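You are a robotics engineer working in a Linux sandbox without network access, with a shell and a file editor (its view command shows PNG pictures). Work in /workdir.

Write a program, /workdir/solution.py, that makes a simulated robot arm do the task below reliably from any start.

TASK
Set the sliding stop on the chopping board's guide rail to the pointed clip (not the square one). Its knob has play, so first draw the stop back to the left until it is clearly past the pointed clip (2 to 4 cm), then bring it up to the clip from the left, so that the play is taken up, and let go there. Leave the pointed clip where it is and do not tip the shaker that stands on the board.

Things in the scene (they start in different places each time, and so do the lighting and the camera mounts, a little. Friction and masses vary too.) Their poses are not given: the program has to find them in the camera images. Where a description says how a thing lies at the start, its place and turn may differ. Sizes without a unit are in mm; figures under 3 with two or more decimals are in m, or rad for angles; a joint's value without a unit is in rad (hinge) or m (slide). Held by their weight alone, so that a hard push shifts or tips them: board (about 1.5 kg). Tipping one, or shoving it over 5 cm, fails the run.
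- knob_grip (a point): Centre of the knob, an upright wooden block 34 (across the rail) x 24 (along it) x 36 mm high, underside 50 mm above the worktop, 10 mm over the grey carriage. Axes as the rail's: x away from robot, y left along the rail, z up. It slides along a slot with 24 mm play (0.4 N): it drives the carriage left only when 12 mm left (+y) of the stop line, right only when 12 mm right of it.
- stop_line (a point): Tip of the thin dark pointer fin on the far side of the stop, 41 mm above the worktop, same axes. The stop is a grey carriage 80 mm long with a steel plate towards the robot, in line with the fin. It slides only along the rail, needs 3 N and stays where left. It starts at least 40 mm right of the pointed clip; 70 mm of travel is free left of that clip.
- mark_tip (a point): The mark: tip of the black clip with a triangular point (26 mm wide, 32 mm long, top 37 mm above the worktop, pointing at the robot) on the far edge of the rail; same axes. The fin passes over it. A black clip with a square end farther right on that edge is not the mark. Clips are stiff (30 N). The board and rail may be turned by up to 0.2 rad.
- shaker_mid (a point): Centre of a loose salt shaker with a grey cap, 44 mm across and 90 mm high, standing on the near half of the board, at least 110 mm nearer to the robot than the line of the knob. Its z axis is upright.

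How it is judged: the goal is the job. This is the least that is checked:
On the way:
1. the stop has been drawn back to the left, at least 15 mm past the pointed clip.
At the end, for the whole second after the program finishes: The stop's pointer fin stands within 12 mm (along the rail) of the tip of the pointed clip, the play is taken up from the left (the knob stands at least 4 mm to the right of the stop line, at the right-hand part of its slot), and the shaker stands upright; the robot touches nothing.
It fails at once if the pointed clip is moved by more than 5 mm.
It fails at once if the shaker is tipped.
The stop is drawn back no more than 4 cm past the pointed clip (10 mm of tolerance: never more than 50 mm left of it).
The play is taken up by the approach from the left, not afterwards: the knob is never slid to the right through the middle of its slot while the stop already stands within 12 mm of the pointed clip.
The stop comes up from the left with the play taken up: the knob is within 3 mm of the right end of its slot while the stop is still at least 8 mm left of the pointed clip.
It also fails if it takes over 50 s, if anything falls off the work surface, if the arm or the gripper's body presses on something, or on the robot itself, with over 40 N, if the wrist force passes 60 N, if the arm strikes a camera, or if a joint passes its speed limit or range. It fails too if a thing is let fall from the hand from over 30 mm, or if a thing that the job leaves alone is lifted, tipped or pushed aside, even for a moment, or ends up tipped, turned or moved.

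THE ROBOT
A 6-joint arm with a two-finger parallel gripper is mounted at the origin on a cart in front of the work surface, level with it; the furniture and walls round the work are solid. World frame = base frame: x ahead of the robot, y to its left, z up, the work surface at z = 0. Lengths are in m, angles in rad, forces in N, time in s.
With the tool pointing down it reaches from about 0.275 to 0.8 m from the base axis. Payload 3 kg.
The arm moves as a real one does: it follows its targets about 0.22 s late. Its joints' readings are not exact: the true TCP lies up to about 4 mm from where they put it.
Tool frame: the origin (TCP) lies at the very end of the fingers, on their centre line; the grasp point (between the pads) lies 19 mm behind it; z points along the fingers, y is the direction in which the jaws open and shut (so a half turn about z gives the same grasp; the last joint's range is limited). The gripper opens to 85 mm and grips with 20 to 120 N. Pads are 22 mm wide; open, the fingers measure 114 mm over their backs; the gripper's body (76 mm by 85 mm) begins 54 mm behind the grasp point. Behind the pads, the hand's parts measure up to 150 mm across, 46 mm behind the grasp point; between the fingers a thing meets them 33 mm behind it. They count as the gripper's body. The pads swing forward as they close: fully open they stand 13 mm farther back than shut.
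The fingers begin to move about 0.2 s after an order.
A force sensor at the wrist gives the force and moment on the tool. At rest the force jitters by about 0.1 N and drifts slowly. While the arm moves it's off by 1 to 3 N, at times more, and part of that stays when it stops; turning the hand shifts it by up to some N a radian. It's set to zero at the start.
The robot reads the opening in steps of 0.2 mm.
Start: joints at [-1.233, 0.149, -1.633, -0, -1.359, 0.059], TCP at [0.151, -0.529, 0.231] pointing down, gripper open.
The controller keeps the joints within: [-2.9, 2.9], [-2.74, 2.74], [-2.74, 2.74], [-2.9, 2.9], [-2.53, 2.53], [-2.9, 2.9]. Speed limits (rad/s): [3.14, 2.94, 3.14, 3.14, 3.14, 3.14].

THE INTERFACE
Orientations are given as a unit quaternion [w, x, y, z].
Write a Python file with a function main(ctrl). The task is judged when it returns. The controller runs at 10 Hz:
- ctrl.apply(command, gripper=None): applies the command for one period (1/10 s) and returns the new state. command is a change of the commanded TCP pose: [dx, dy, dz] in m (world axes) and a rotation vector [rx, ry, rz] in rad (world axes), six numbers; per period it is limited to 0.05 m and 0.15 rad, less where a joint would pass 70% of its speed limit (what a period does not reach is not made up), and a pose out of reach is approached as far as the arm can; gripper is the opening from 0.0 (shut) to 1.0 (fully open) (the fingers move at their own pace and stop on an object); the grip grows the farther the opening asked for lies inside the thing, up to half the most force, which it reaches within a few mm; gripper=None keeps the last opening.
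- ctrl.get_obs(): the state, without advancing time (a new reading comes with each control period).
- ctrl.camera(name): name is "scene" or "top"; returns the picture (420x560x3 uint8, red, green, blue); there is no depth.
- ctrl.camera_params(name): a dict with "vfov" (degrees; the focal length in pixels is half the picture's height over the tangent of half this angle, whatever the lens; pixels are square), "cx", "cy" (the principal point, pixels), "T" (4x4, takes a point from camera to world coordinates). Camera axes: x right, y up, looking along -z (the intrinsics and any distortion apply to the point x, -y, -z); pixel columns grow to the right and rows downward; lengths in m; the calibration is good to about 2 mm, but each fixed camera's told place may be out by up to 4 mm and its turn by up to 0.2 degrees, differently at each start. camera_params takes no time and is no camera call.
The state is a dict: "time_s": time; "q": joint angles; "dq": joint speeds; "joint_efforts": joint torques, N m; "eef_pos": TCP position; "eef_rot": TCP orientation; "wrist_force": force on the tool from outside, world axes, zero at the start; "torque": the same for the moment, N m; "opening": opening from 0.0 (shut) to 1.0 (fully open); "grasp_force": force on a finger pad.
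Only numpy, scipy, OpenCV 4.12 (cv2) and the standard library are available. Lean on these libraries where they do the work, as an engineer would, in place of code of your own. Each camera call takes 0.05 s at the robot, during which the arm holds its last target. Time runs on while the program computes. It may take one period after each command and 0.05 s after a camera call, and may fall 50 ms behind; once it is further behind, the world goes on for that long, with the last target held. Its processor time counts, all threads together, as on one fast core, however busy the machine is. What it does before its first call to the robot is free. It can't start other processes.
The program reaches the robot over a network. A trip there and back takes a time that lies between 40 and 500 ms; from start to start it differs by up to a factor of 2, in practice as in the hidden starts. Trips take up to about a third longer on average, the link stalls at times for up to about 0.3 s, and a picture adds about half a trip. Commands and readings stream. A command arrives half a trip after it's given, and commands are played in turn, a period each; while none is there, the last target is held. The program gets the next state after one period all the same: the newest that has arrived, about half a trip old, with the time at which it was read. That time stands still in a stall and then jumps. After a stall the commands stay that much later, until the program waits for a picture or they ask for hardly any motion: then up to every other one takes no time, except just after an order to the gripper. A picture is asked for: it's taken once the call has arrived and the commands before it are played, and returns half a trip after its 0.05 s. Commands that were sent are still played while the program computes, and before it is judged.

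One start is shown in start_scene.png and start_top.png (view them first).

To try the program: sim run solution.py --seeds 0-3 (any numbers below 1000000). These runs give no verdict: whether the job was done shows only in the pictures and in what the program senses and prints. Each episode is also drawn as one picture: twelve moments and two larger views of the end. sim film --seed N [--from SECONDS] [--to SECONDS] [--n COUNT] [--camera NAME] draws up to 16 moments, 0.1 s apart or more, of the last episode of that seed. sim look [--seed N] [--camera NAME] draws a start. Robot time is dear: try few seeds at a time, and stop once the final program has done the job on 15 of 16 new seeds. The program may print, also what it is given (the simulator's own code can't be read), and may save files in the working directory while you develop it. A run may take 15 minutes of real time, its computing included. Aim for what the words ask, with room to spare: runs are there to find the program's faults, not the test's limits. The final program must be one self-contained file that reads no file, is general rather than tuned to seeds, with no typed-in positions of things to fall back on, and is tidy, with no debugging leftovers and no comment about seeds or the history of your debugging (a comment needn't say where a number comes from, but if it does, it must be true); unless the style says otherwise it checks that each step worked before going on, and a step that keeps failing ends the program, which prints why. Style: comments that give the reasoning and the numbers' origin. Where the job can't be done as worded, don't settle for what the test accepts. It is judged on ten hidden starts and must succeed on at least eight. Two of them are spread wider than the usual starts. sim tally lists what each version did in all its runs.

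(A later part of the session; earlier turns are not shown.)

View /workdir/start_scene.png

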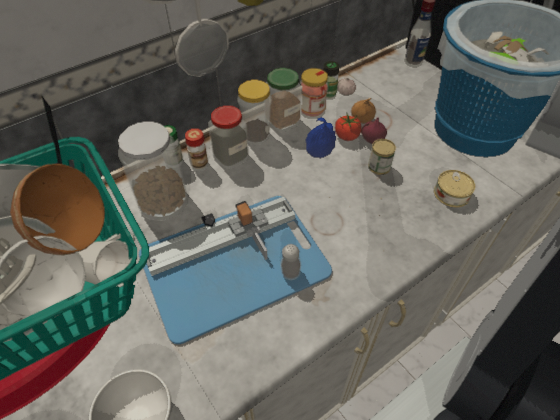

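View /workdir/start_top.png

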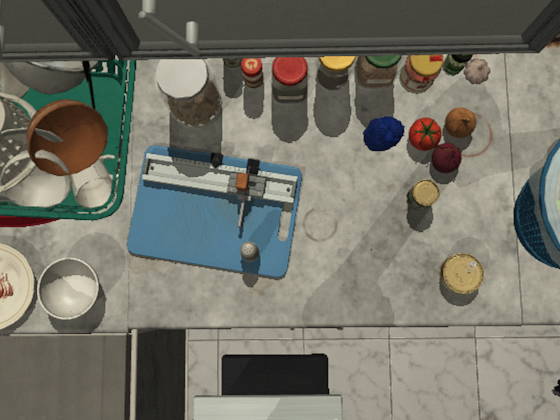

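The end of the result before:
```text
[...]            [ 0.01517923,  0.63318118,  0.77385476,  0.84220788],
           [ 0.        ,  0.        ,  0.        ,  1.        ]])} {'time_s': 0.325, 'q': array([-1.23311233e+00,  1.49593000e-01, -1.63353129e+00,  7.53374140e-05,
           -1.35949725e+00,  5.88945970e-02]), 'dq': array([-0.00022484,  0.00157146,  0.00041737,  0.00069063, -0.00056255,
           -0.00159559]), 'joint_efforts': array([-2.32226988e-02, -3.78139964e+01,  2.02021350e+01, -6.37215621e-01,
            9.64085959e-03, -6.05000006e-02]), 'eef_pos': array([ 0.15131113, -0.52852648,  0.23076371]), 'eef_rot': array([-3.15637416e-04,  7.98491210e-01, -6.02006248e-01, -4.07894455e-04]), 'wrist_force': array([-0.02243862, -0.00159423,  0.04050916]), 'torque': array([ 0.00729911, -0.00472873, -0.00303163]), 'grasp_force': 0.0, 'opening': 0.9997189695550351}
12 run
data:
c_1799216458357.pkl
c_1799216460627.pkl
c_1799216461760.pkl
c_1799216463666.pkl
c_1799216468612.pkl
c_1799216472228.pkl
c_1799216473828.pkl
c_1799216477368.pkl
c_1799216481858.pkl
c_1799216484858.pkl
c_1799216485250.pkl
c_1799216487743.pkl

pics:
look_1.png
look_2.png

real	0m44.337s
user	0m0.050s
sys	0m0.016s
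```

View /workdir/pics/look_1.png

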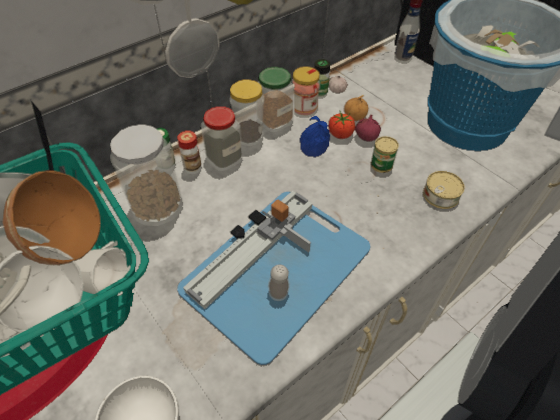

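```bash
cd /workdir; i=0; for p in 1760:0 8357:1 3666:2 0627:3 8612:4 2228:5 3828:6 7368:7 1858:8 5250:9 4858:10 7743:11; do mv data/c_*${p%:*}.pkl data/s${p#*:}.pkl; done
cat > util.py <<'E'
import numpy as np, cv2, pickle
def load(s): return pickle.load(open(f'/workdir/data/s{s}.pkl','rb'))
def proj(p,P):
    T=p['T'];c=(np.asarray(P)-T[:3,3])@T[:3,:3];f=210/np.tan(np.radians(p['vfov'])/2)
    return np.stack([p['cx']+f*c[...,0]/-c[...,2],p['cy']-f*c[...,1]/-c[...,2]],-1)
def rect(img,p,z,x0=.75,x1=.35,y0=.35,y1=-.2,r=.001):
    X,Y=np.meshgrid(np.arange(x0,x1,-r),np.arange(y0,y1,-r),indexing='ij')
    uv=proj(p,np.stack([X,Y,X*0+z],-1)).astype(np.float32)
    return cv2.remap(img,uv[...,0],uv[...,1],cv2.INTER_CUBIC)
E
python3 -c "
from util import *
for n in ('top','scene'):
  ims=[rect(load(s)[n],load(s)[n+'_p'],.037) for s in range(12)]
  cv2.imwrite(n+'.png',cv2.vconcat([cv2.hconcat(ims[i:i+3]) for i in range(0,12,3)])[...,::-1])
"
```

View /workdir/top.png

View /workdir/scene.png

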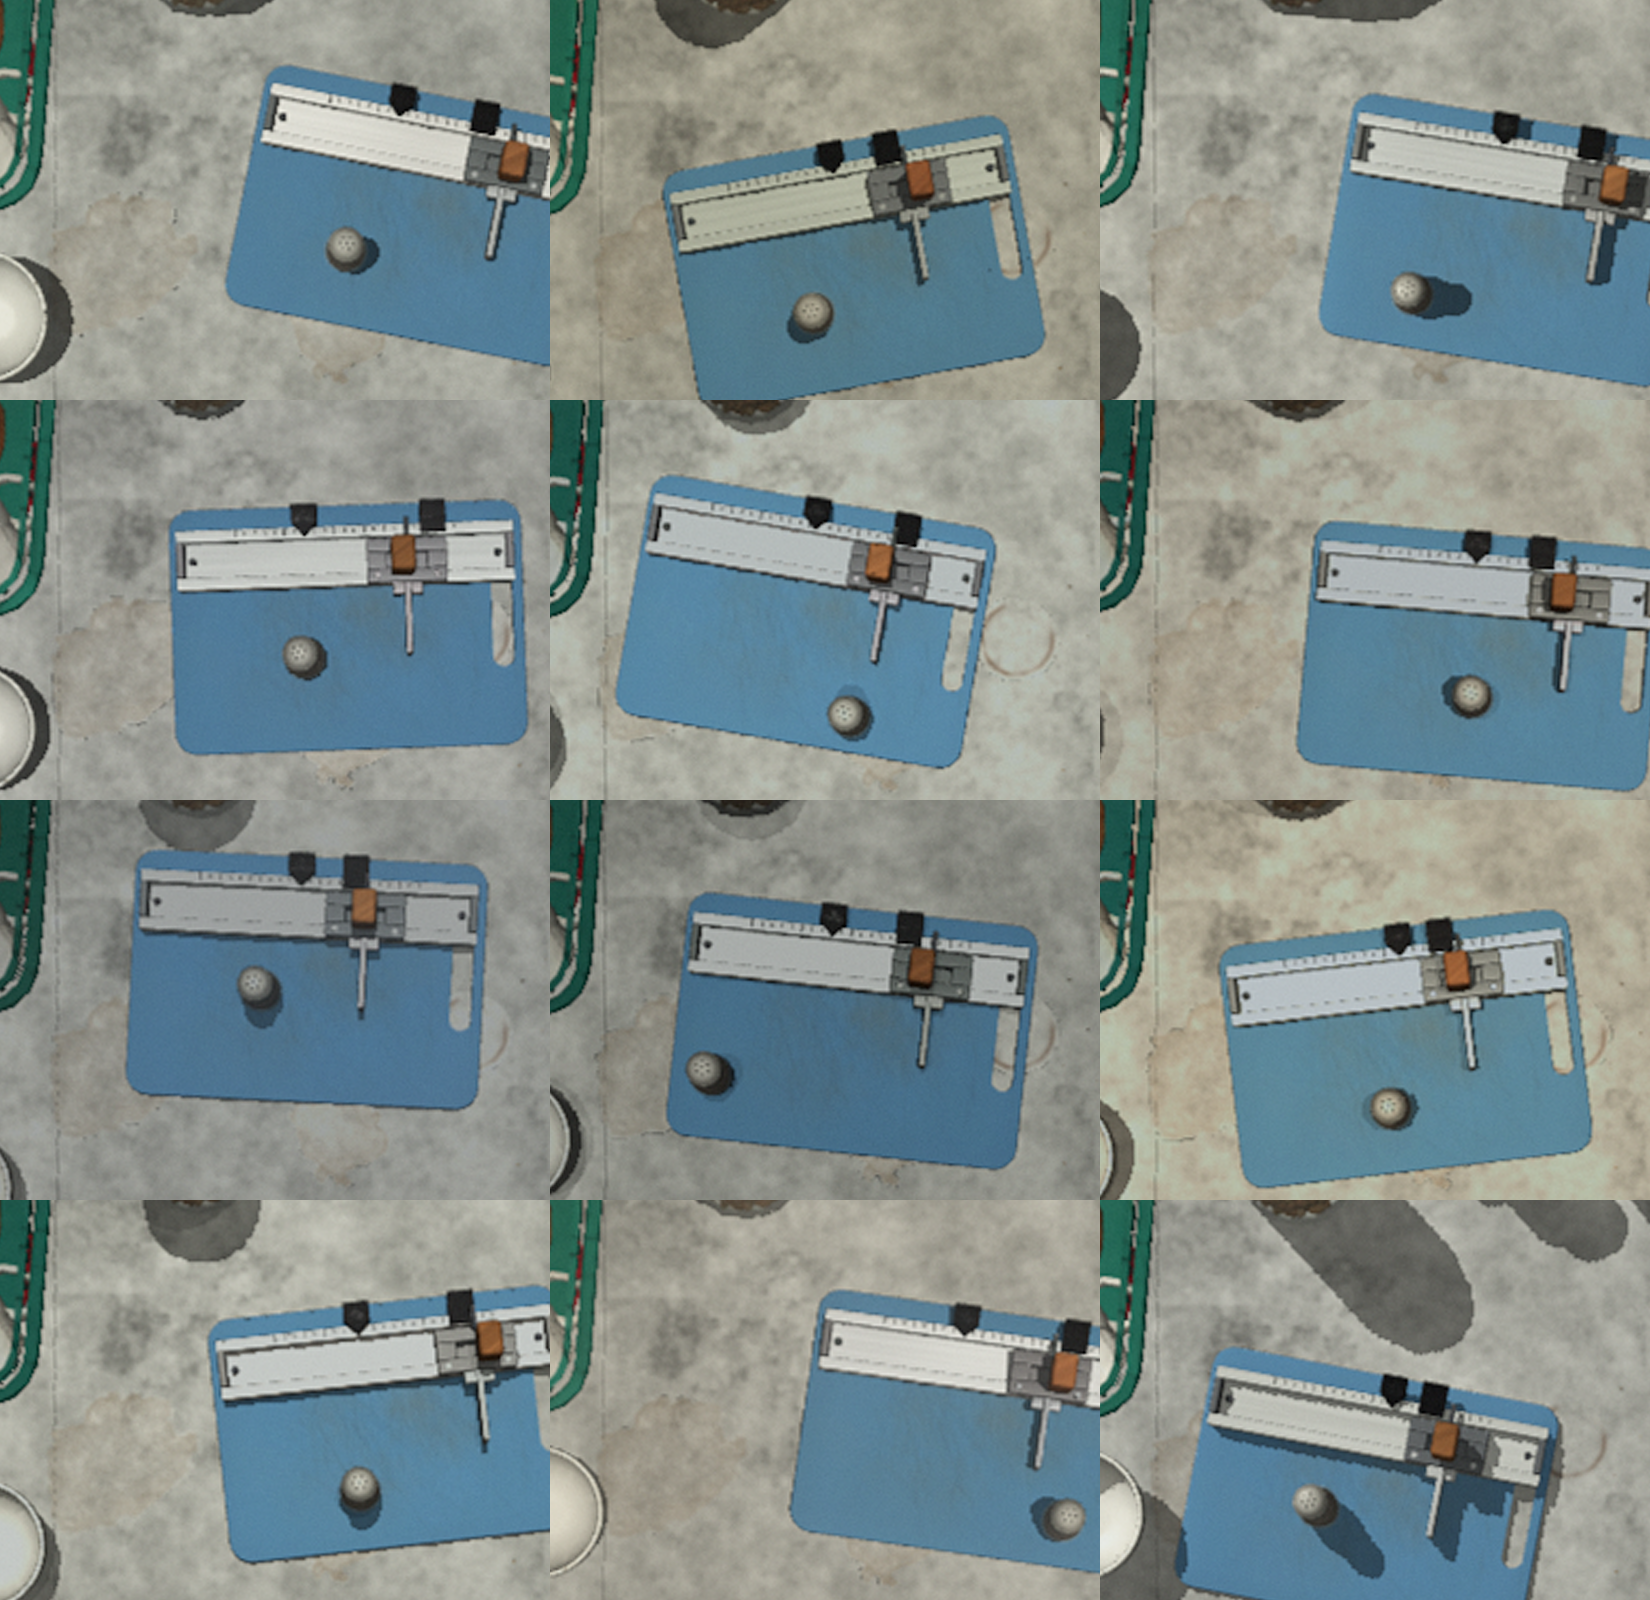

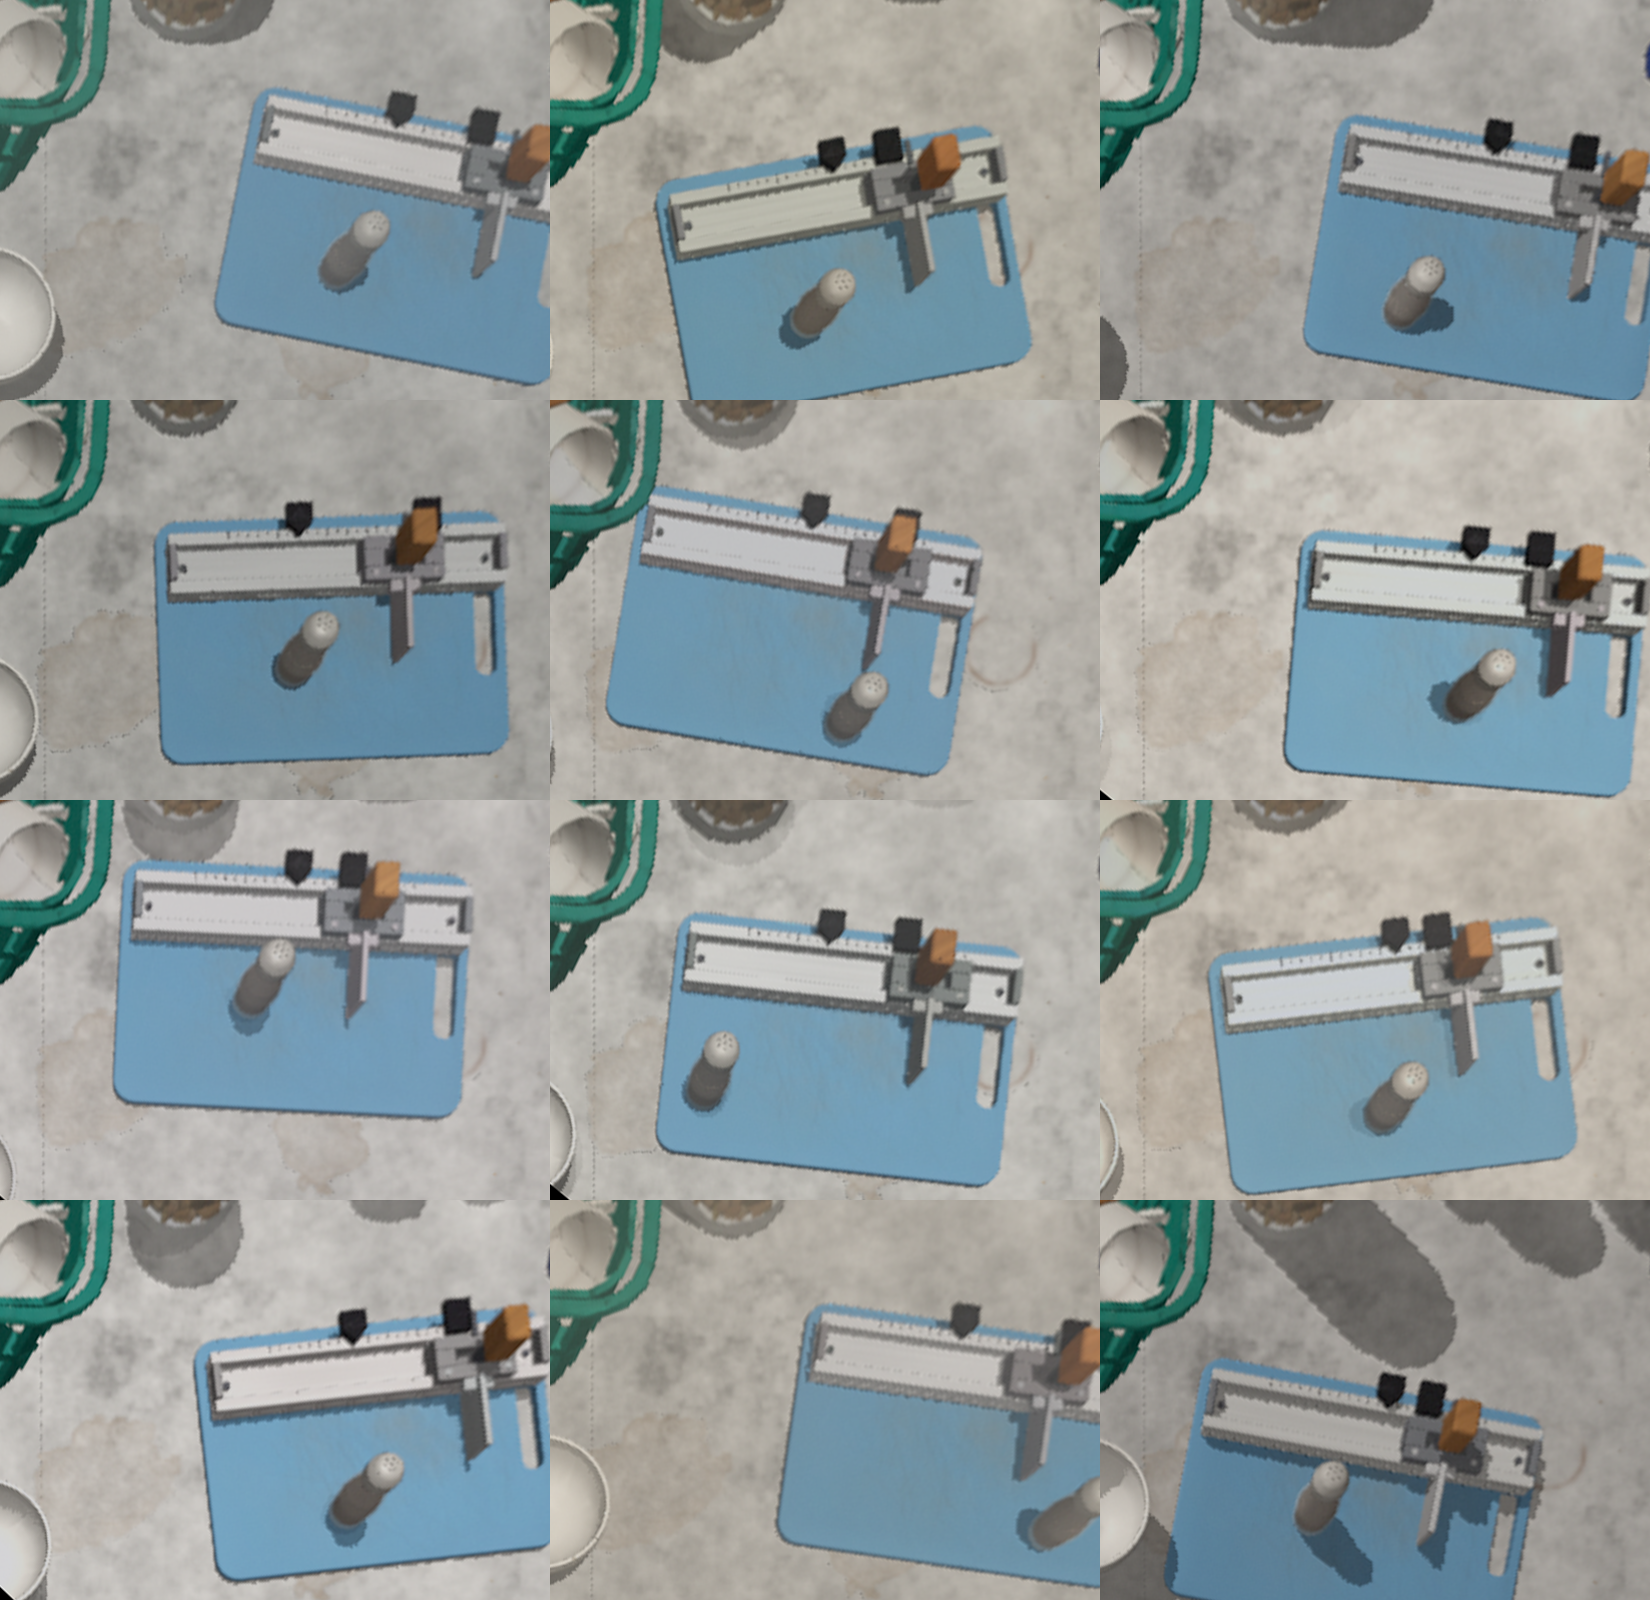

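```bash
cd /workdir; python3 -c "
from util import *
rows=[]
for s in (3,6):
  d=load(s);r=[]
  for n,box in (('top',(130,290,130,330)),('scene',(160,360,150,350))):
    a=d[n][box[0]:box[0]+170,box[2]:box[3]]
    r.append(cv2.resize(a,None,fx=5,fy=5,interpolation=cv2.INTER_CUBIC))
  rows.append(cv2.hconcat(r))
cv2.imwrite('z.png',cv2.vconcat(rows)[...,::-1])
"; ls pics/* 12 2>/dev/null; ls -R pics
```

View /workdir/z.png

```text
pics/look_1.png
pics/look_2.png
pics:
look_1.png
look_2.png
```

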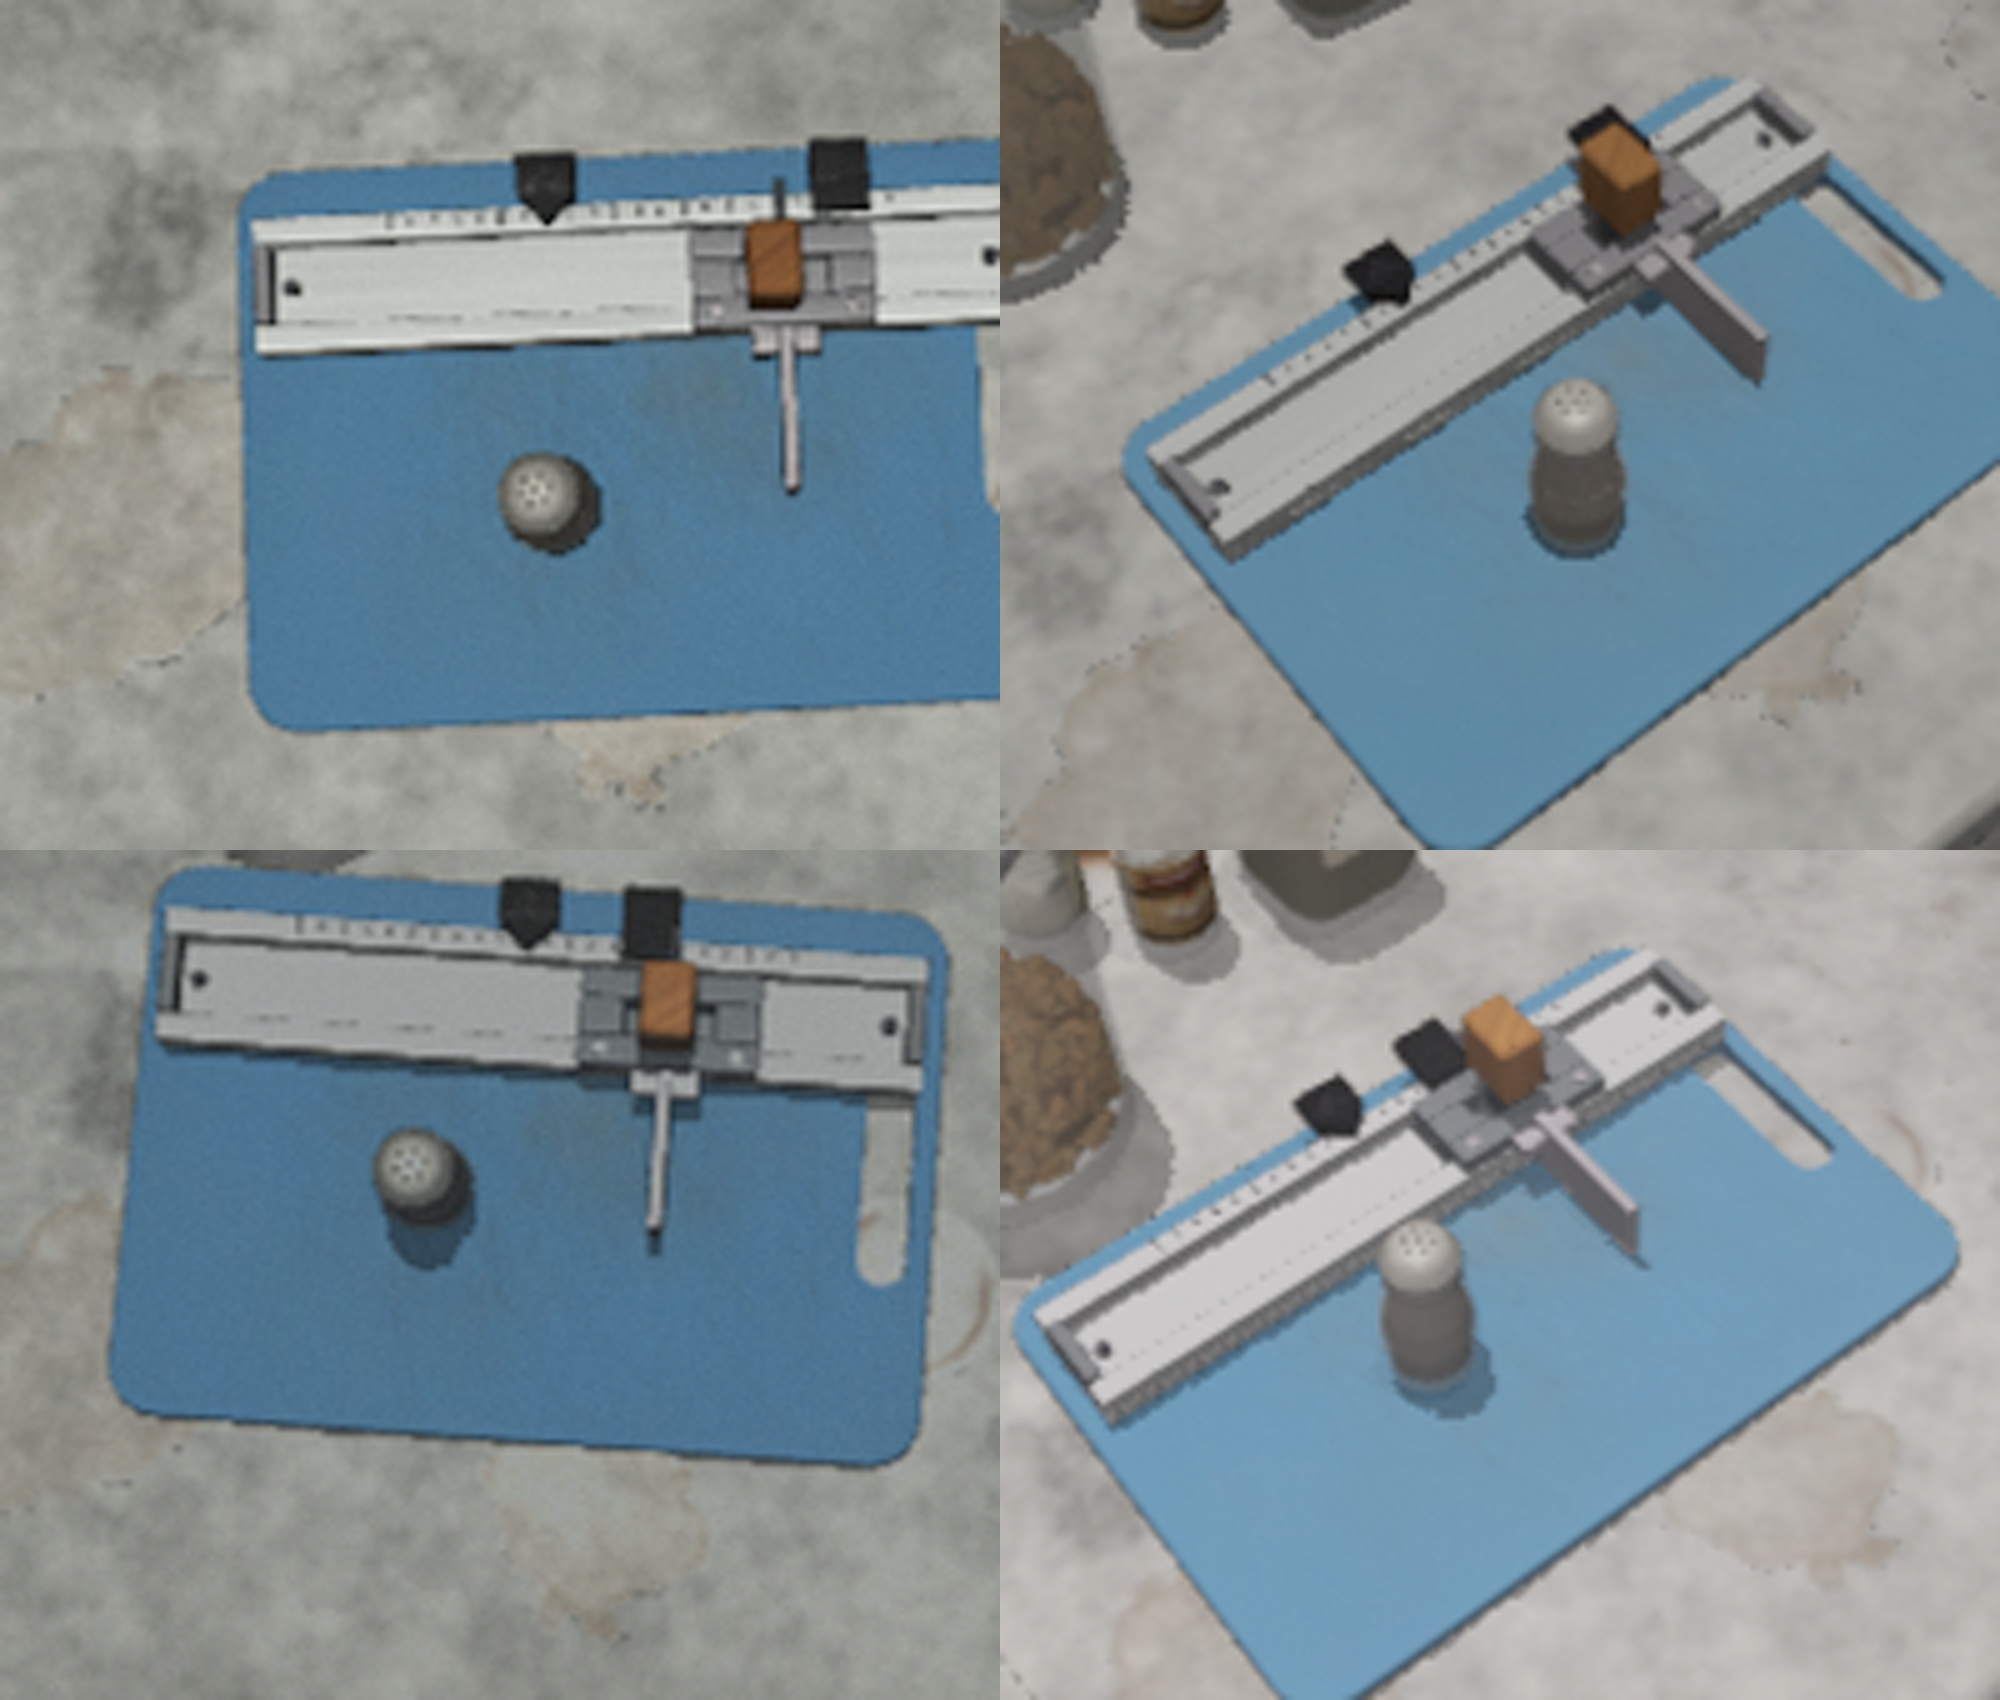

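```bash
cd /workdir; cat >> util.py <<'E'
def ray(p,uv):
    f=210/np.tan(np.radians(p['vfov'])/2);d=p['T'][:3,:3]@np.array([(uv[0]-p['cx'])/f,-(uv[1]-p['cy'])/f,-1]);return p['T'][:3,3],d/np.linalg.norm(d)
def tri(d,a,b):
    A=np.zeros((3,3));B=np.zeros(3);R=[ray(d['top_p'],a),ray(d['scene_p'],b)]
    for o,v in R: M=np.eye(3)-np.outer(v,v);A+=M;B+=M@o
    P=np.linalg.solve(A,B);return P,2*np.linalg.norm(np.cross(P-R[0][0],R[0][1]))
E
python3 -c "
from util import *
np.set_printoptions(precision=1,suppress=True)
pts={3:dict(knob=((774,258),(1619,153)),plate=((792,487),(1763,342)),shaker=((535,490),(1573,397)),tip=((547,224),(1408,301)),scL=((292,288),(1219,487)),scR=((990,256),(1764,139))),
6:dict(knob=((668,997),(1502,1023)),plate=((655,1227),(1637,1210)),shaker=((409,1165),(1417,1239)),tip=((527,949),(1358,1135)),scL=((199,979),(1104,1350)),scR=((889,1026),(1662,1009)))}
for s in pts:
  d=load(s);oy=850*(s==6)
  for k,(a,b) in pts[s].items():
    P,e=tri(d,(130+a[0]/5-.5,130+(a[1]-oy)/5-.5),(150+(b[0]-1000)/5-.5,160+(b[1]-oy)/5-.5));print(s,k,P*1e3,round(e*1e3,1))
"
```

```text
3 knob [591.8 -50.6  85.5] 4.4
3 plate [499.3 -57.8  41. ] 3.6
3 shaker [493.2  49.1  99.5] 3.3
3 tip [617.4  47.7  30.8] 3.1
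3 scL [592.7 161.6  17.7] 3.4
3 scR [ 603.1 -147.2   18.3] 3.9
6 knob [635.8 -13.9  87.4] 3.1
6 plate [542.8 -10.2  45.7] 2.3
6 shaker [558.5  91.8 102.7] 3.2
6 tip [667.8  50.   31.8] 1.5
6 scL [653.9 197.3  20.7] 2.8
6 scR [ 639.7 -111.3   19.6] 2.6
```

```bash
cd /workdir; cat > vis.py <<'E'
from dataclasses import dataclass

import cv2
import numpy as np
from scipy.spatial.transform import Rotation

MM = 1e-3

# ---- The things. Rail frame: u across the rail (away from the robot), v along it (left). ----
# From the task's description:
PLAY = 12 * MM              # the knob drives the carriage this far either side of the stop line
KNOB_WIDTH = 24 * MM
SHAKER_RADIUS = 22 * MM
# Measured in the two cameras' pictures:
BOARD_SIZE = np.array([240, 350]) * MM
BOARD_TOP = 12 * MM
KNOB_LINE = 68 * MM         # from the board's centre line
TIP_LINE = 27 * MM          # the clips' front ends, from the knob's line
PLATE_REACH = 95 * MM       # the steel plate's free end, from the knob's line
PLATE_HALF = 3 * MM         # half its thickness


def prism(outline_mm, z0_mm, z1_mm):
    return np.array([(u, v, z) for u, v in outline_mm for z in (z0_mm, z1_mm)]) * MM


def box(u0, u1, half_v, z0, z1):
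    return prism([(u, v) for u in (u0, u1) for v in (-half_v, half_v)], z0, z1)


def turned(*radius_height_mm):
    return np.array([(r * np.cos(a), r * np.sin(a), z) for r, z in radius_height_mm
                     for a in np.linspace(0, 2 * np.pi, 24, endpoint=False)]) * MM


KNOB = box(-17, 17, 12, 50, 86)
POINTED_CLIP = prism([(0, 0), (13, 13), (32, 13), (32, -13), (13, -13)], 29, 37)
SQUARE_CLIP = box(0, 32, 13, 29, 37)
PLATE = box(-95, -30, 3, 14, 44)
SHAKER = turned((20, 12), (22, 20), (22, 50), (19, 90), (14, 98), (6, 102))


class Failure(Exception):
    """A step did not work; the text says why."""


def blueness(rgb):
    return (rgb[..., 2] - rgb[..., 0]) / (rgb[..., 2] + rgb[..., 0] + 10)


def not_board(rgb):
    return np.clip((0.20 - blueness(rgb)) / 0.16, 0, 1)


def wood(rgb):
    return np.clip((-blueness(rgb) - 0.12) / 0.20, 0, 1)


def black(rgb):
    value = rgb.max(axis=2)
    low, mid = np.percentile(value, [1, 60])
    return np.clip(1.25 - 2 * (value - low) / (mid - low + 1), 0, 1).astype(np.float32)


@dataclass
class Frame:
    origin: np.ndarray
    yaw: float

    def world(self, uvz):
        return np.asarray(uvz) @ self.axes.T + np.append(self.origin, 0)

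    def local(self, xyz):
        return (np.asarray(xyz) - np.append(self.origin, 0)) @ self.axes

    @property
    def axes(self):
        return Rotation.from_euler("z", self.yaw).as_matrix()


class Picture:
    def __init__(self, ctrl, name):
        self.rgb = ctrl.camera(name).astype(np.float32)
        params = ctrl.camera_params(name)
        focal = self.rgb.shape[0] / 2 / np.tan(np.radians(params["vfov"]) / 2)
        lens = np.array([[focal, 0, params["cx"]], [0, focal, params["cy"]], [0, 0, 1]])
        pose = np.asarray(params["T"])
        self.eye = pose[:3, 3]
        self.projection = lens @ np.diag([1, -1, -1]) @ np.linalg.inv(pose)[:3]

    def plan(self, frame, corner, size, z, step=MM):
        """The picture redrawn on the level plane at height z; rows run along u, columns along v."""
        to_world = np.zeros((4, 3))
        to_world[:3, 0], to_world[:3, 1] = frame.axes[:, 1] * step, frame.axes[:, 0] * step
        to_world[:, 2] = *frame.world([*corner, z]), 1
        rows, cols = np.round(np.asarray(size) / step).astype(int)
        return cv2.warpPerspective(self.rgb, self.projection @ to_world, (cols, rows),
                                   flags=cv2.INTER_LINEAR | cv2.WARP_INVERSE_MAP)

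    def match(self, frame, solid, colour, guess, span, rim=6 * MM, step=MM, band=None):
        guess, span = np.asarray(guess, float), np.asarray(span, float)
        z = solid[:, 2].mean()
        eye = frame.local(self.eye) - [*guess, 0]
        outline = eye[:2] + (solid[:, :2] - eye[:2]) * ((eye[2] - z) / (eye[2] - solid[:, 2:]))
        low, high = outline.min(axis=0) - rim, outline.max(axis=0) + rim
        if band is not None:
            low[0], high[0] = band
        shape = np.round((high - low) / step).astype(int)
        fine = 4
        template = np.zeros(shape * fine, np.float32)
        corners = ((outline - low) / step + 0.5) * fine - 0.5
        cv2.fillConvexPoly(template, cv2.convexHull(np.round(corners[:, ::-1]).astype(np.int32)), 1)
        template = cv2.resize(template, tuple(shape[::-1]), interpolation=cv2.INTER_AREA)
        template = cv2.GaussianBlur(template, (0, 0), 1.2 * MM / step)
        seen = colour(self.plan(frame, guess + low - span, shape * step + 2 * span + step, z, step))
        # A faint floor of contrast keeps blank patches from correlating by chance.
        scores = cv2.matchTemplate(seen, template - template.mean(), cv2.TM_CCORR)
        scores /= template.var() * template.size
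        best = np.unravel_index(scores.argmax(), scores.shape)
        return guess - span + np.array(best) * step, float(scores[best])

    def find(self, frame, solid, colour, guess, span, **kw):
        rough, _ = self.match(frame, solid, colour, guess, span, **kw)
        return self.match(frame, solid, colour, rough, np.minimum(span, 4 * MM), step=0.5 * MM, **kw)


def find_board(top):
    world = Frame(np.zeros(2), 0.0)
    corner, step = np.array([0.15, -0.6]), MM
    plan = top.plan(world, corner, (0.75, 1.2), BOARD_TOP, step)
    mask = (blueness(plan) > 0.12).astype(np.uint8)
    mask = cv2.morphologyEx(mask, cv2.MORPH_OPEN, np.ones((3, 3), np.uint8))
    out=[]
    for contour in cv2.findContours(mask, cv2.RETR_EXTERNAL, cv2.CHAIN_APPROX_NONE)[0]:
        if cv2.contourArea(contour)>20000:
            out.append(cv2.minAreaRect(contour))
    return out,mask
E
cat > t.py <<'E'
from util import *
from vis import *
class C:
    def __init__(s,d):s.d=d
    def camera(s,n):return s.d[n]
    def camera_params(s,n):return s.d[n+'_p']
E
python3 -c "
from t import *
ms=[];bs=[]
for s in range(12):
  c=C(load(s));o,m=find_board(Picture(c,'top'));print(s,np.round(np.hstack(o[0]),1),len(o));ms.append(cv2.resize(m*255,None,fx=.5,fy=.5))
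  for n in ('top','scene'):
    b=blueness(Picture(c,n).rgb);print('   ',n,np.percentile(b[200:300,180:260],[5,50,80,95]).round(2))
cv2.imwrite('z.png',cv2.vconcat([cv2.hconcat(ms[i:i+3]) for i in range(0,12,3)]))
"
```

View /workdir/z.png

```text
0 [1037.8  576.3  266.5  365.8    4.2] 2
    top [-0.05 -0.02  0.29  0.3 ]
    scene [-0.02 -0.01  0.22  0.22]
1 [1028.2  571.3  234.6  372.8    4.1] 2
    top [-0.07  0.23  0.25  0.26]
    scene [-0.05 -0.04  0.03  0.22]
2 [1039.4  576.6  262.4  363.8    4. ] 2
    top [-0.06 -0.03  0.28  0.29]
    scene [-0.03 -0.01  0.24  0.25]
3 [1035.6  573.2  264.8  371.2    4.1] 2
    top [-0.03  0.28  0.3   0.31]
    scene [-0.03 -0.01  0.24  0.25]
4 [1023.8  571.2  235.9  374.7    4.4] 2
    top [-0.05  0.26  0.29  0.3 ]
    scene [-0.03  0.01  0.21  0.22]
5 [1035.   575.5  261.7  367.2    4.2] 2
    top [-0.06  0.24  0.27  0.28]
    scene [-0.04 -0.04  0.02  0.22]
6 [1035.9  574.1  255.7  368.     3.9] 2
    top [-0.03 -0.    0.29  0.3 ]
    scene [-0.02  0.13  0.22  0.24]
7 [1020.5  567.5  363.   251.    90. ] 2
    top [-0.03  0.28  0.3   0.31]
    scene [-0.02 -0.01  0.2   0.22]
8 [1027.6  574.8  248.   367.7    4.3] 2
    top [-0.09  0.22  0.24  0.25]
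    scene [-0.05 -0.01  0.16  0.18]
9 [1048.3  579.8  280.4  359.3    4.1] 2
    top [-0.05  0.01  0.29  0.3 ]
    scene [-0.02 -0.02  0.23  0.24]
10 [1025.   574.1  236.   368.3    4.4] 2
    top [-0.06 -0.02  0.25  0.26]
    scene [-0.05 -0.04  0.15  0.19]
11 [1032.7  572.   254.9  372.8    4.1] 2
    top [-0.04  0.24  0.28  0.3 ]
    scene [-0.04 -0.02  0.06  0.25]
```

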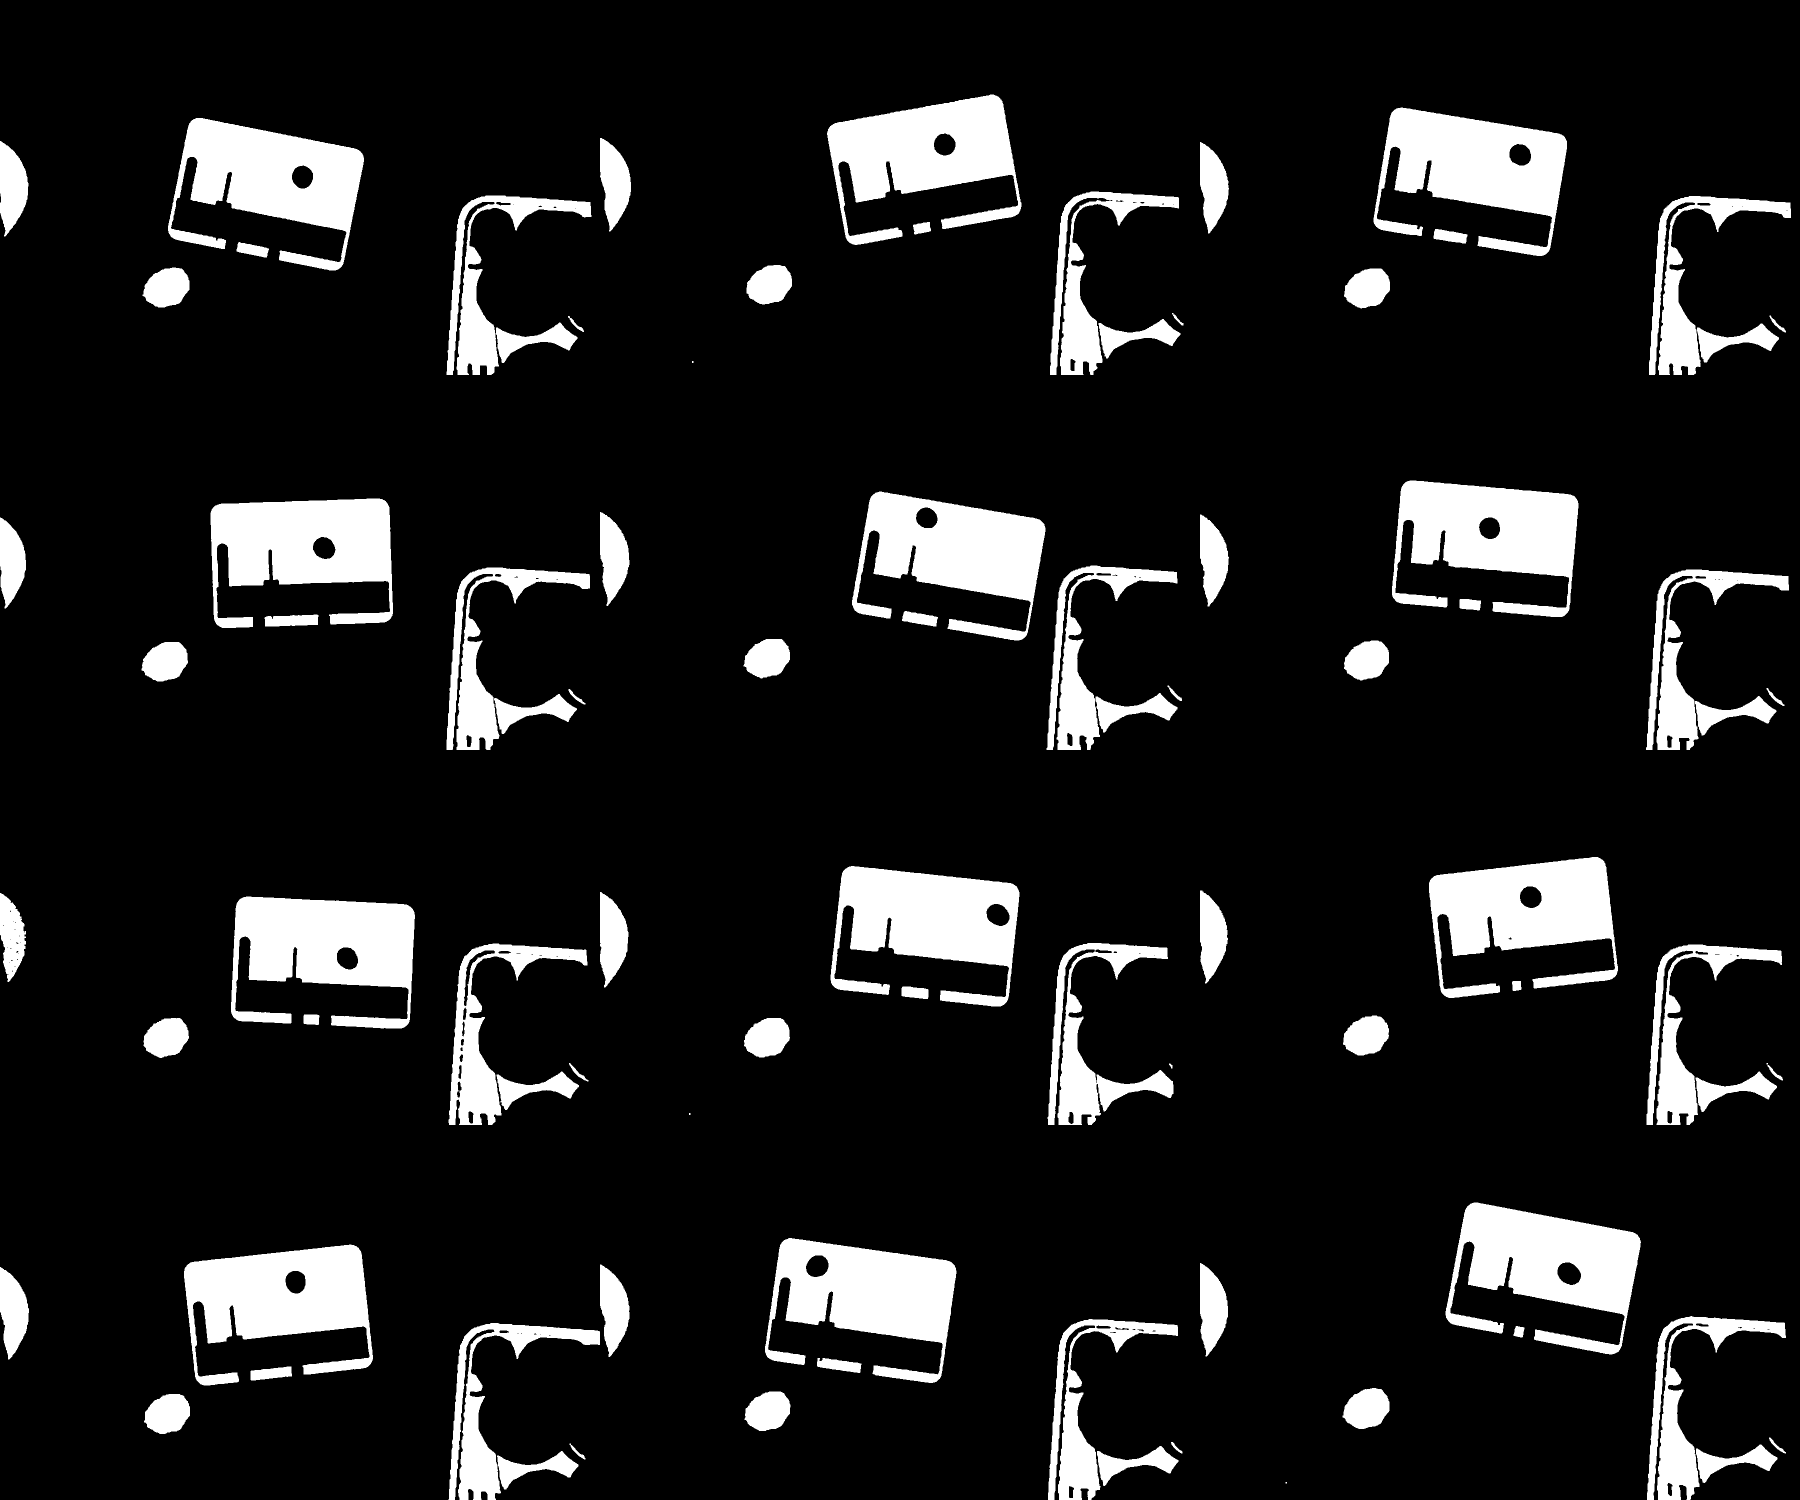

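```bash
cd /workdir; python3 - <<'E'
s=open('vis.py').read()
s=s[:s.index('def find_board')]
s=s.replace("np.clip((0.20 - blueness(rgb)) / 0.16, 0, 1)","np.clip(1.1 - 1.3 * blueness(rgb) / max(np.median(blueness(rgb)), 0.1), 0, 1)")
s+='''def find_board(top):
    corner = np.array([0.15, -0.6])
    plan = top.plan(Frame(np.zeros(2), 0.0), corner, (0.75, 1.2), BOARD_TOP)
    hue = cv2.cvtColor(plan, cv2.COLOR_RGB2HSV)[..., 0]
    mask = ((blueness(plan) > 0.10) & (hue > 182) & (hue < 225)).astype(np.uint8)
    mask = cv2.morphologyEx(mask, cv2.MORPH_OPEN, np.ones((3, 3), np.uint8))
    contours = cv2.findContours(mask, cv2.RETR_EXTERNAL, cv2.CHAIN_APPROX_NONE)[0]
    outline = max(contours, key=cv2.contourArea)[:, 0, ::-1].astype(np.float32)
    centre, size, angle = cv2.minAreaRect(outline)
    frame = Frame(corner + np.array(centre) * MM, np.radians((angle + 45) % 90 - 45))
    points = frame.local(np.pad(corner + outline * MM, ((0, 0), (0, 1))))[:, :2]
    edge = points[(points[:, 0] < points[:, 0].min() + 8 * MM) & (abs(points[:, 1]) < 0.15)]
    du, dv, u, v = cv2.fitLine((edge / MM).astype(np.float32), cv2.DIST_HUBER, 1, 0.01, 0.001).ravel()
    print(np.round(size), round(np.degrees(frame.yaw),2), round(-np.degrees(np.arctan(du/dv)),2),end=' ')
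    return Frame(frame.world([(u - v * du / dv) * MM + 0.188, 0, 0])[:2], frame.yaw - np.arctan(du / dv))
'''
open('vis.py','w').write(s)
E
cat > t2.py <<'E'
from t import *
import time
np.set_printoptions(precision=1,suppress=True,linewidth=200)
ims=[]
for s in range(12):
  c=C(load(s));top=Picture(c,'top');sc=Picture(c,'scene');t0=time.process_time();f=find_board(top);print('seed',s)
  R={}
  for n,p in (('top',top),('scene',sc)):
    if n=='top':
      k=p.find(f,KNOB,wood,(0,0),(.015,.17))
      m=p.find(f,POINTED_CLIP,black,(k[0][0]+.027,k[0][1]+.11),(.005,.085))
      pl=p.find(f,PLATE,not_board,k[0],(0,.02),band=(-.08,-.05))
      sh=p.find(f,SHAKER,not_board,(-.12,0),(.05,.155))
    else:
      k=p.find(f,KNOB,wood,k[0],(.015,.015))
      m=p.find(f,POINTED_CLIP,black,m[0],(.015,.015))
      pl=p.find(f,PLATE,not_board,(k[0][0],pl[0][1]),(0,.02),band=(-.08,-.05))
      sh=p.find(f,SHAKER,not_board,sh[0],(.015,.015))
    R[n]=np.array([k[0],m[0],pl[0],sh[0]])*1e3
    print('  ',n.ljust(5),*[f'{a} {b[0]*1e3} {b[1]:.2f} ' for a,b in zip(('knob','mark','plate','shaker'),(k,m,pl,sh))])
  print('   diff',(R['scene']-R['top']).ravel(),'shaker rel',R['top'][3]-[R['top'][0,0],R['top'][1,1]], round(time.process_time()-t0,2))
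  ims.append(top.plan(f,(-.2,-.19),(.28,.38),.037)[::-1,::-1])
cv2.imwrite('z.png',cv2.resize(np.mean(ims,0)[...,::-1],None,fx=3,fy=3))
E
python3 t2.py
```

View /workdir/z.png

```text
[360. 250.] -11.25 0.01 seed 0
   top   knob [ -1.5 -80.5] 0.99  mark [26.5 38. ] 0.98  plate [ -0.5 -77.5] 1.08  shaker [-115.5   64. ] 0.94 
   scene knob [ -9.  -81.5] 0.59  mark [18.5 37. ] 0.96  plate [ -8.  -78.5] 1.01  shaker [-123.5   62. ] 0.89 
   diff [-7.5 -1.  -8.  -1.  -7.5 -1.  -8.  -2. ] shaker rel [-114.   26.] 0.22
[249. 358.] 10.26 0.04 seed 1
   top   knob [ -2. -80.] 1.01  mark [25.  3.] 0.98  plate [ -1.5 -69.5] 1.13  shaker [-109.   47.] 0.91 
   scene knob [  0.5 -83. ] 0.87  mark [28.  -0.5] 0.92  plate [  2.  -72.5] 1.05  shaker [-106.5   43.5] 0.90 
   diff [ 2.5 -3.   3.  -3.5  3.5 -3.   2.5 -3.5] shaker rel [-107.   44.] 0.18
[360. 250.] -9.38 -0.0 seed 2
   top   knob [ -1. -92.] 0.99  mark [26. 22.] 0.96  plate [  0.5 -86. ] 1.09  shaker [-136.    87.5] 0.93 
   scene knob [-10. -86.] 0.88  mark [18.  26.5] 0.93  plate [ -8.5 -81. ] 1.06  shaker [-143.5   91. ] 0.88 
   diff [-9.   6.  -8.   4.5 -9.   5.  -7.5  3.5] shaker rel [-135.    65.5] 0.13
[249. 359.] 2.02 -0.03 seed 3
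   top   knob [ -1.5 -57.5] 0.97  mark [26.5 40. ] 0.97  plate [ -1.5 -62. ] 1.09  shaker [-96.   44.5] 0.93 
   scene knob [  2.  -55.5] 0.91  mark [28. 44.] 0.91  plate [  3.5 -59. ] 1.06  shaker [-95.   47.5] 0.87 
   diff [3.5 2.  1.5 4.  5.  3.  1.  3. ] shaker rel [-94.5   4.5] 0.17
[358. 249.] -9.83 0.04 seed 4
   top   knob [ -2.  -67.5] 0.97  mark [25.5  4.5] 1.00  plate [ -1.5 -75.5] 1.06  shaker [-153.5  -61.5] 0.92 
   scene knob [  3.5 -68.5] 0.60  mark [29.5  6.5] 0.95  plate [  5.  -76.5] 1.01  shaker [-151.   -61.5] 0.85 
   diff [ 5.5 -1.   4.   2.   6.5 -1.   2.5  0. ] shaker rel [-151.5  -66. ] 0.16
[358. 248.] -5.08 0.05 seed 5
   top   knob [ -2.  -75.5] 0.98  mark [25.  12.5] 1.00  plate [ -0.5 -85.5] 1.08  shaker [-109.5    5. ] 0.92 
   scene knob [  2.5 -74.5] 0.85  mark [30.5 13.5] 0.86  plate [  3.  -85.5] 1.06  shaker [-104.    5.] 0.85 
   diff [4.5 1.  5.5 1.  3.5 0.  5.5 0. ] shaker rel [-107.5   -7.5] 0.22
[359. 251.] -2.77 0.02 seed 6
   top   knob [  2. -57.] 0.82  mark [27.   8.5] 0.98  plate [  2. -57.] 1.04  shaker [-80.   44.5] 0.80 
   scene knob [  3. -56.] 0.61  mark [30.5 10.5] 0.93  plate [  4.5 -56. ] 0.98  shaker [-71.5  44. ] 0.56 
   diff [ 1.   1.   3.5  2.   2.5  1.   8.5 -0.5] shaker rel [-82.  36.] 0.12
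[359. 250.] -6.2 0.01 seed 7
   top   knob [ -1.5 -64.5] 1.00  mark [26. 29.] 0.98  plate [ -1.5 -74.5] 1.12  shaker [-125.   134.5] 0.88 
   scene knob [ -6.5 -64.5] 0.49  mark [21.5 29.5] 0.89  plate [ -5.  -74.5] 0.98  shaker [-130.   134.5] 0.90 
   diff [-5.   0.  -4.5  0.5 -3.5  0.  -5.   0. ] shaker rel [-123.5  105.5] 0.22
[249. 358.] 6.53 0.03 seed 8
   top   knob [ -1.  -60.5] 1.01  mark [26. -6.] 0.99  plate [  0.5 -65. ] 1.07  shaker [-126.    20.5] 0.91 
   scene knob [  4.5 -60.5] 0.60  mark [31.5 -5. ] 0.94  plate [  4.5 -65.5] 1.05  shaker [-121.5   21. ] 0.87 
   diff [ 5.5  0.   5.5  1.   4.  -0.5  4.5  0.5] shaker rel [-125.    26.5] 0.27
[250. 359.] 6.25 0.0 seed 9
   top   knob [  -1.  -100.5] 0.94  mark [26. 26.] 0.95  plate [  0.5 -90. ] 1.04  shaker [-129.    41.5] 0.93 
   scene knob [ -8.5 -97.5] 0.83  mark [19.5 28.5] 0.89  plate [ -7.5 -87.5] 1.05  shaker [-137.    43.5] 0.88 
   diff [-7.5  3.  -6.5  2.5 -8.   2.5 -8.   2. ] shaker rel [-128.    15.5] 0.15
[359. 249.] -8.16 0.03 seed 10
   top   knob [ -1. -73.] 0.95  mark [26. 29.] 0.98  plate [ -1. -63.] 1.05  shaker [-142.5  -95.5] 0.94 
   scene knob [ -1. -73.] 0.64  mark [26.5 28.5] 0.95  plate [ -0.5 -63. ] 1.03  shaker [-142.5  -97. ] 0.86 
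   diff [-0.   0.   0.5 -0.5  0.5  0.   0.  -1.5] shaker rel [-141.5 -124.5] 0.32
[359. 250.] -10.8 0.03 seed 11
   top   knob [ -1. -71.] 1.00  mark [26.  -9.5] 0.96  plate [  0.5 -71.5] 1.08  shaker [-85.  44.] 0.94 
   scene knob [  0.  -69.5] 0.89  mark [27.5 -7.5] 0.94  plate [  1.5 -71. ] 1.06  shaker [-89.   46.5] 0.77 
   diff [ 1.   1.5  1.5  2.   1.   0.5 -4.   2.5] shaker rel [-84.   53.5] 0.18
[ WARN:0@2.044] global loadsave.cpp:1063 imwrite_ Unsupported depth image for selected encoder is fallbacked to CV_8U.
```

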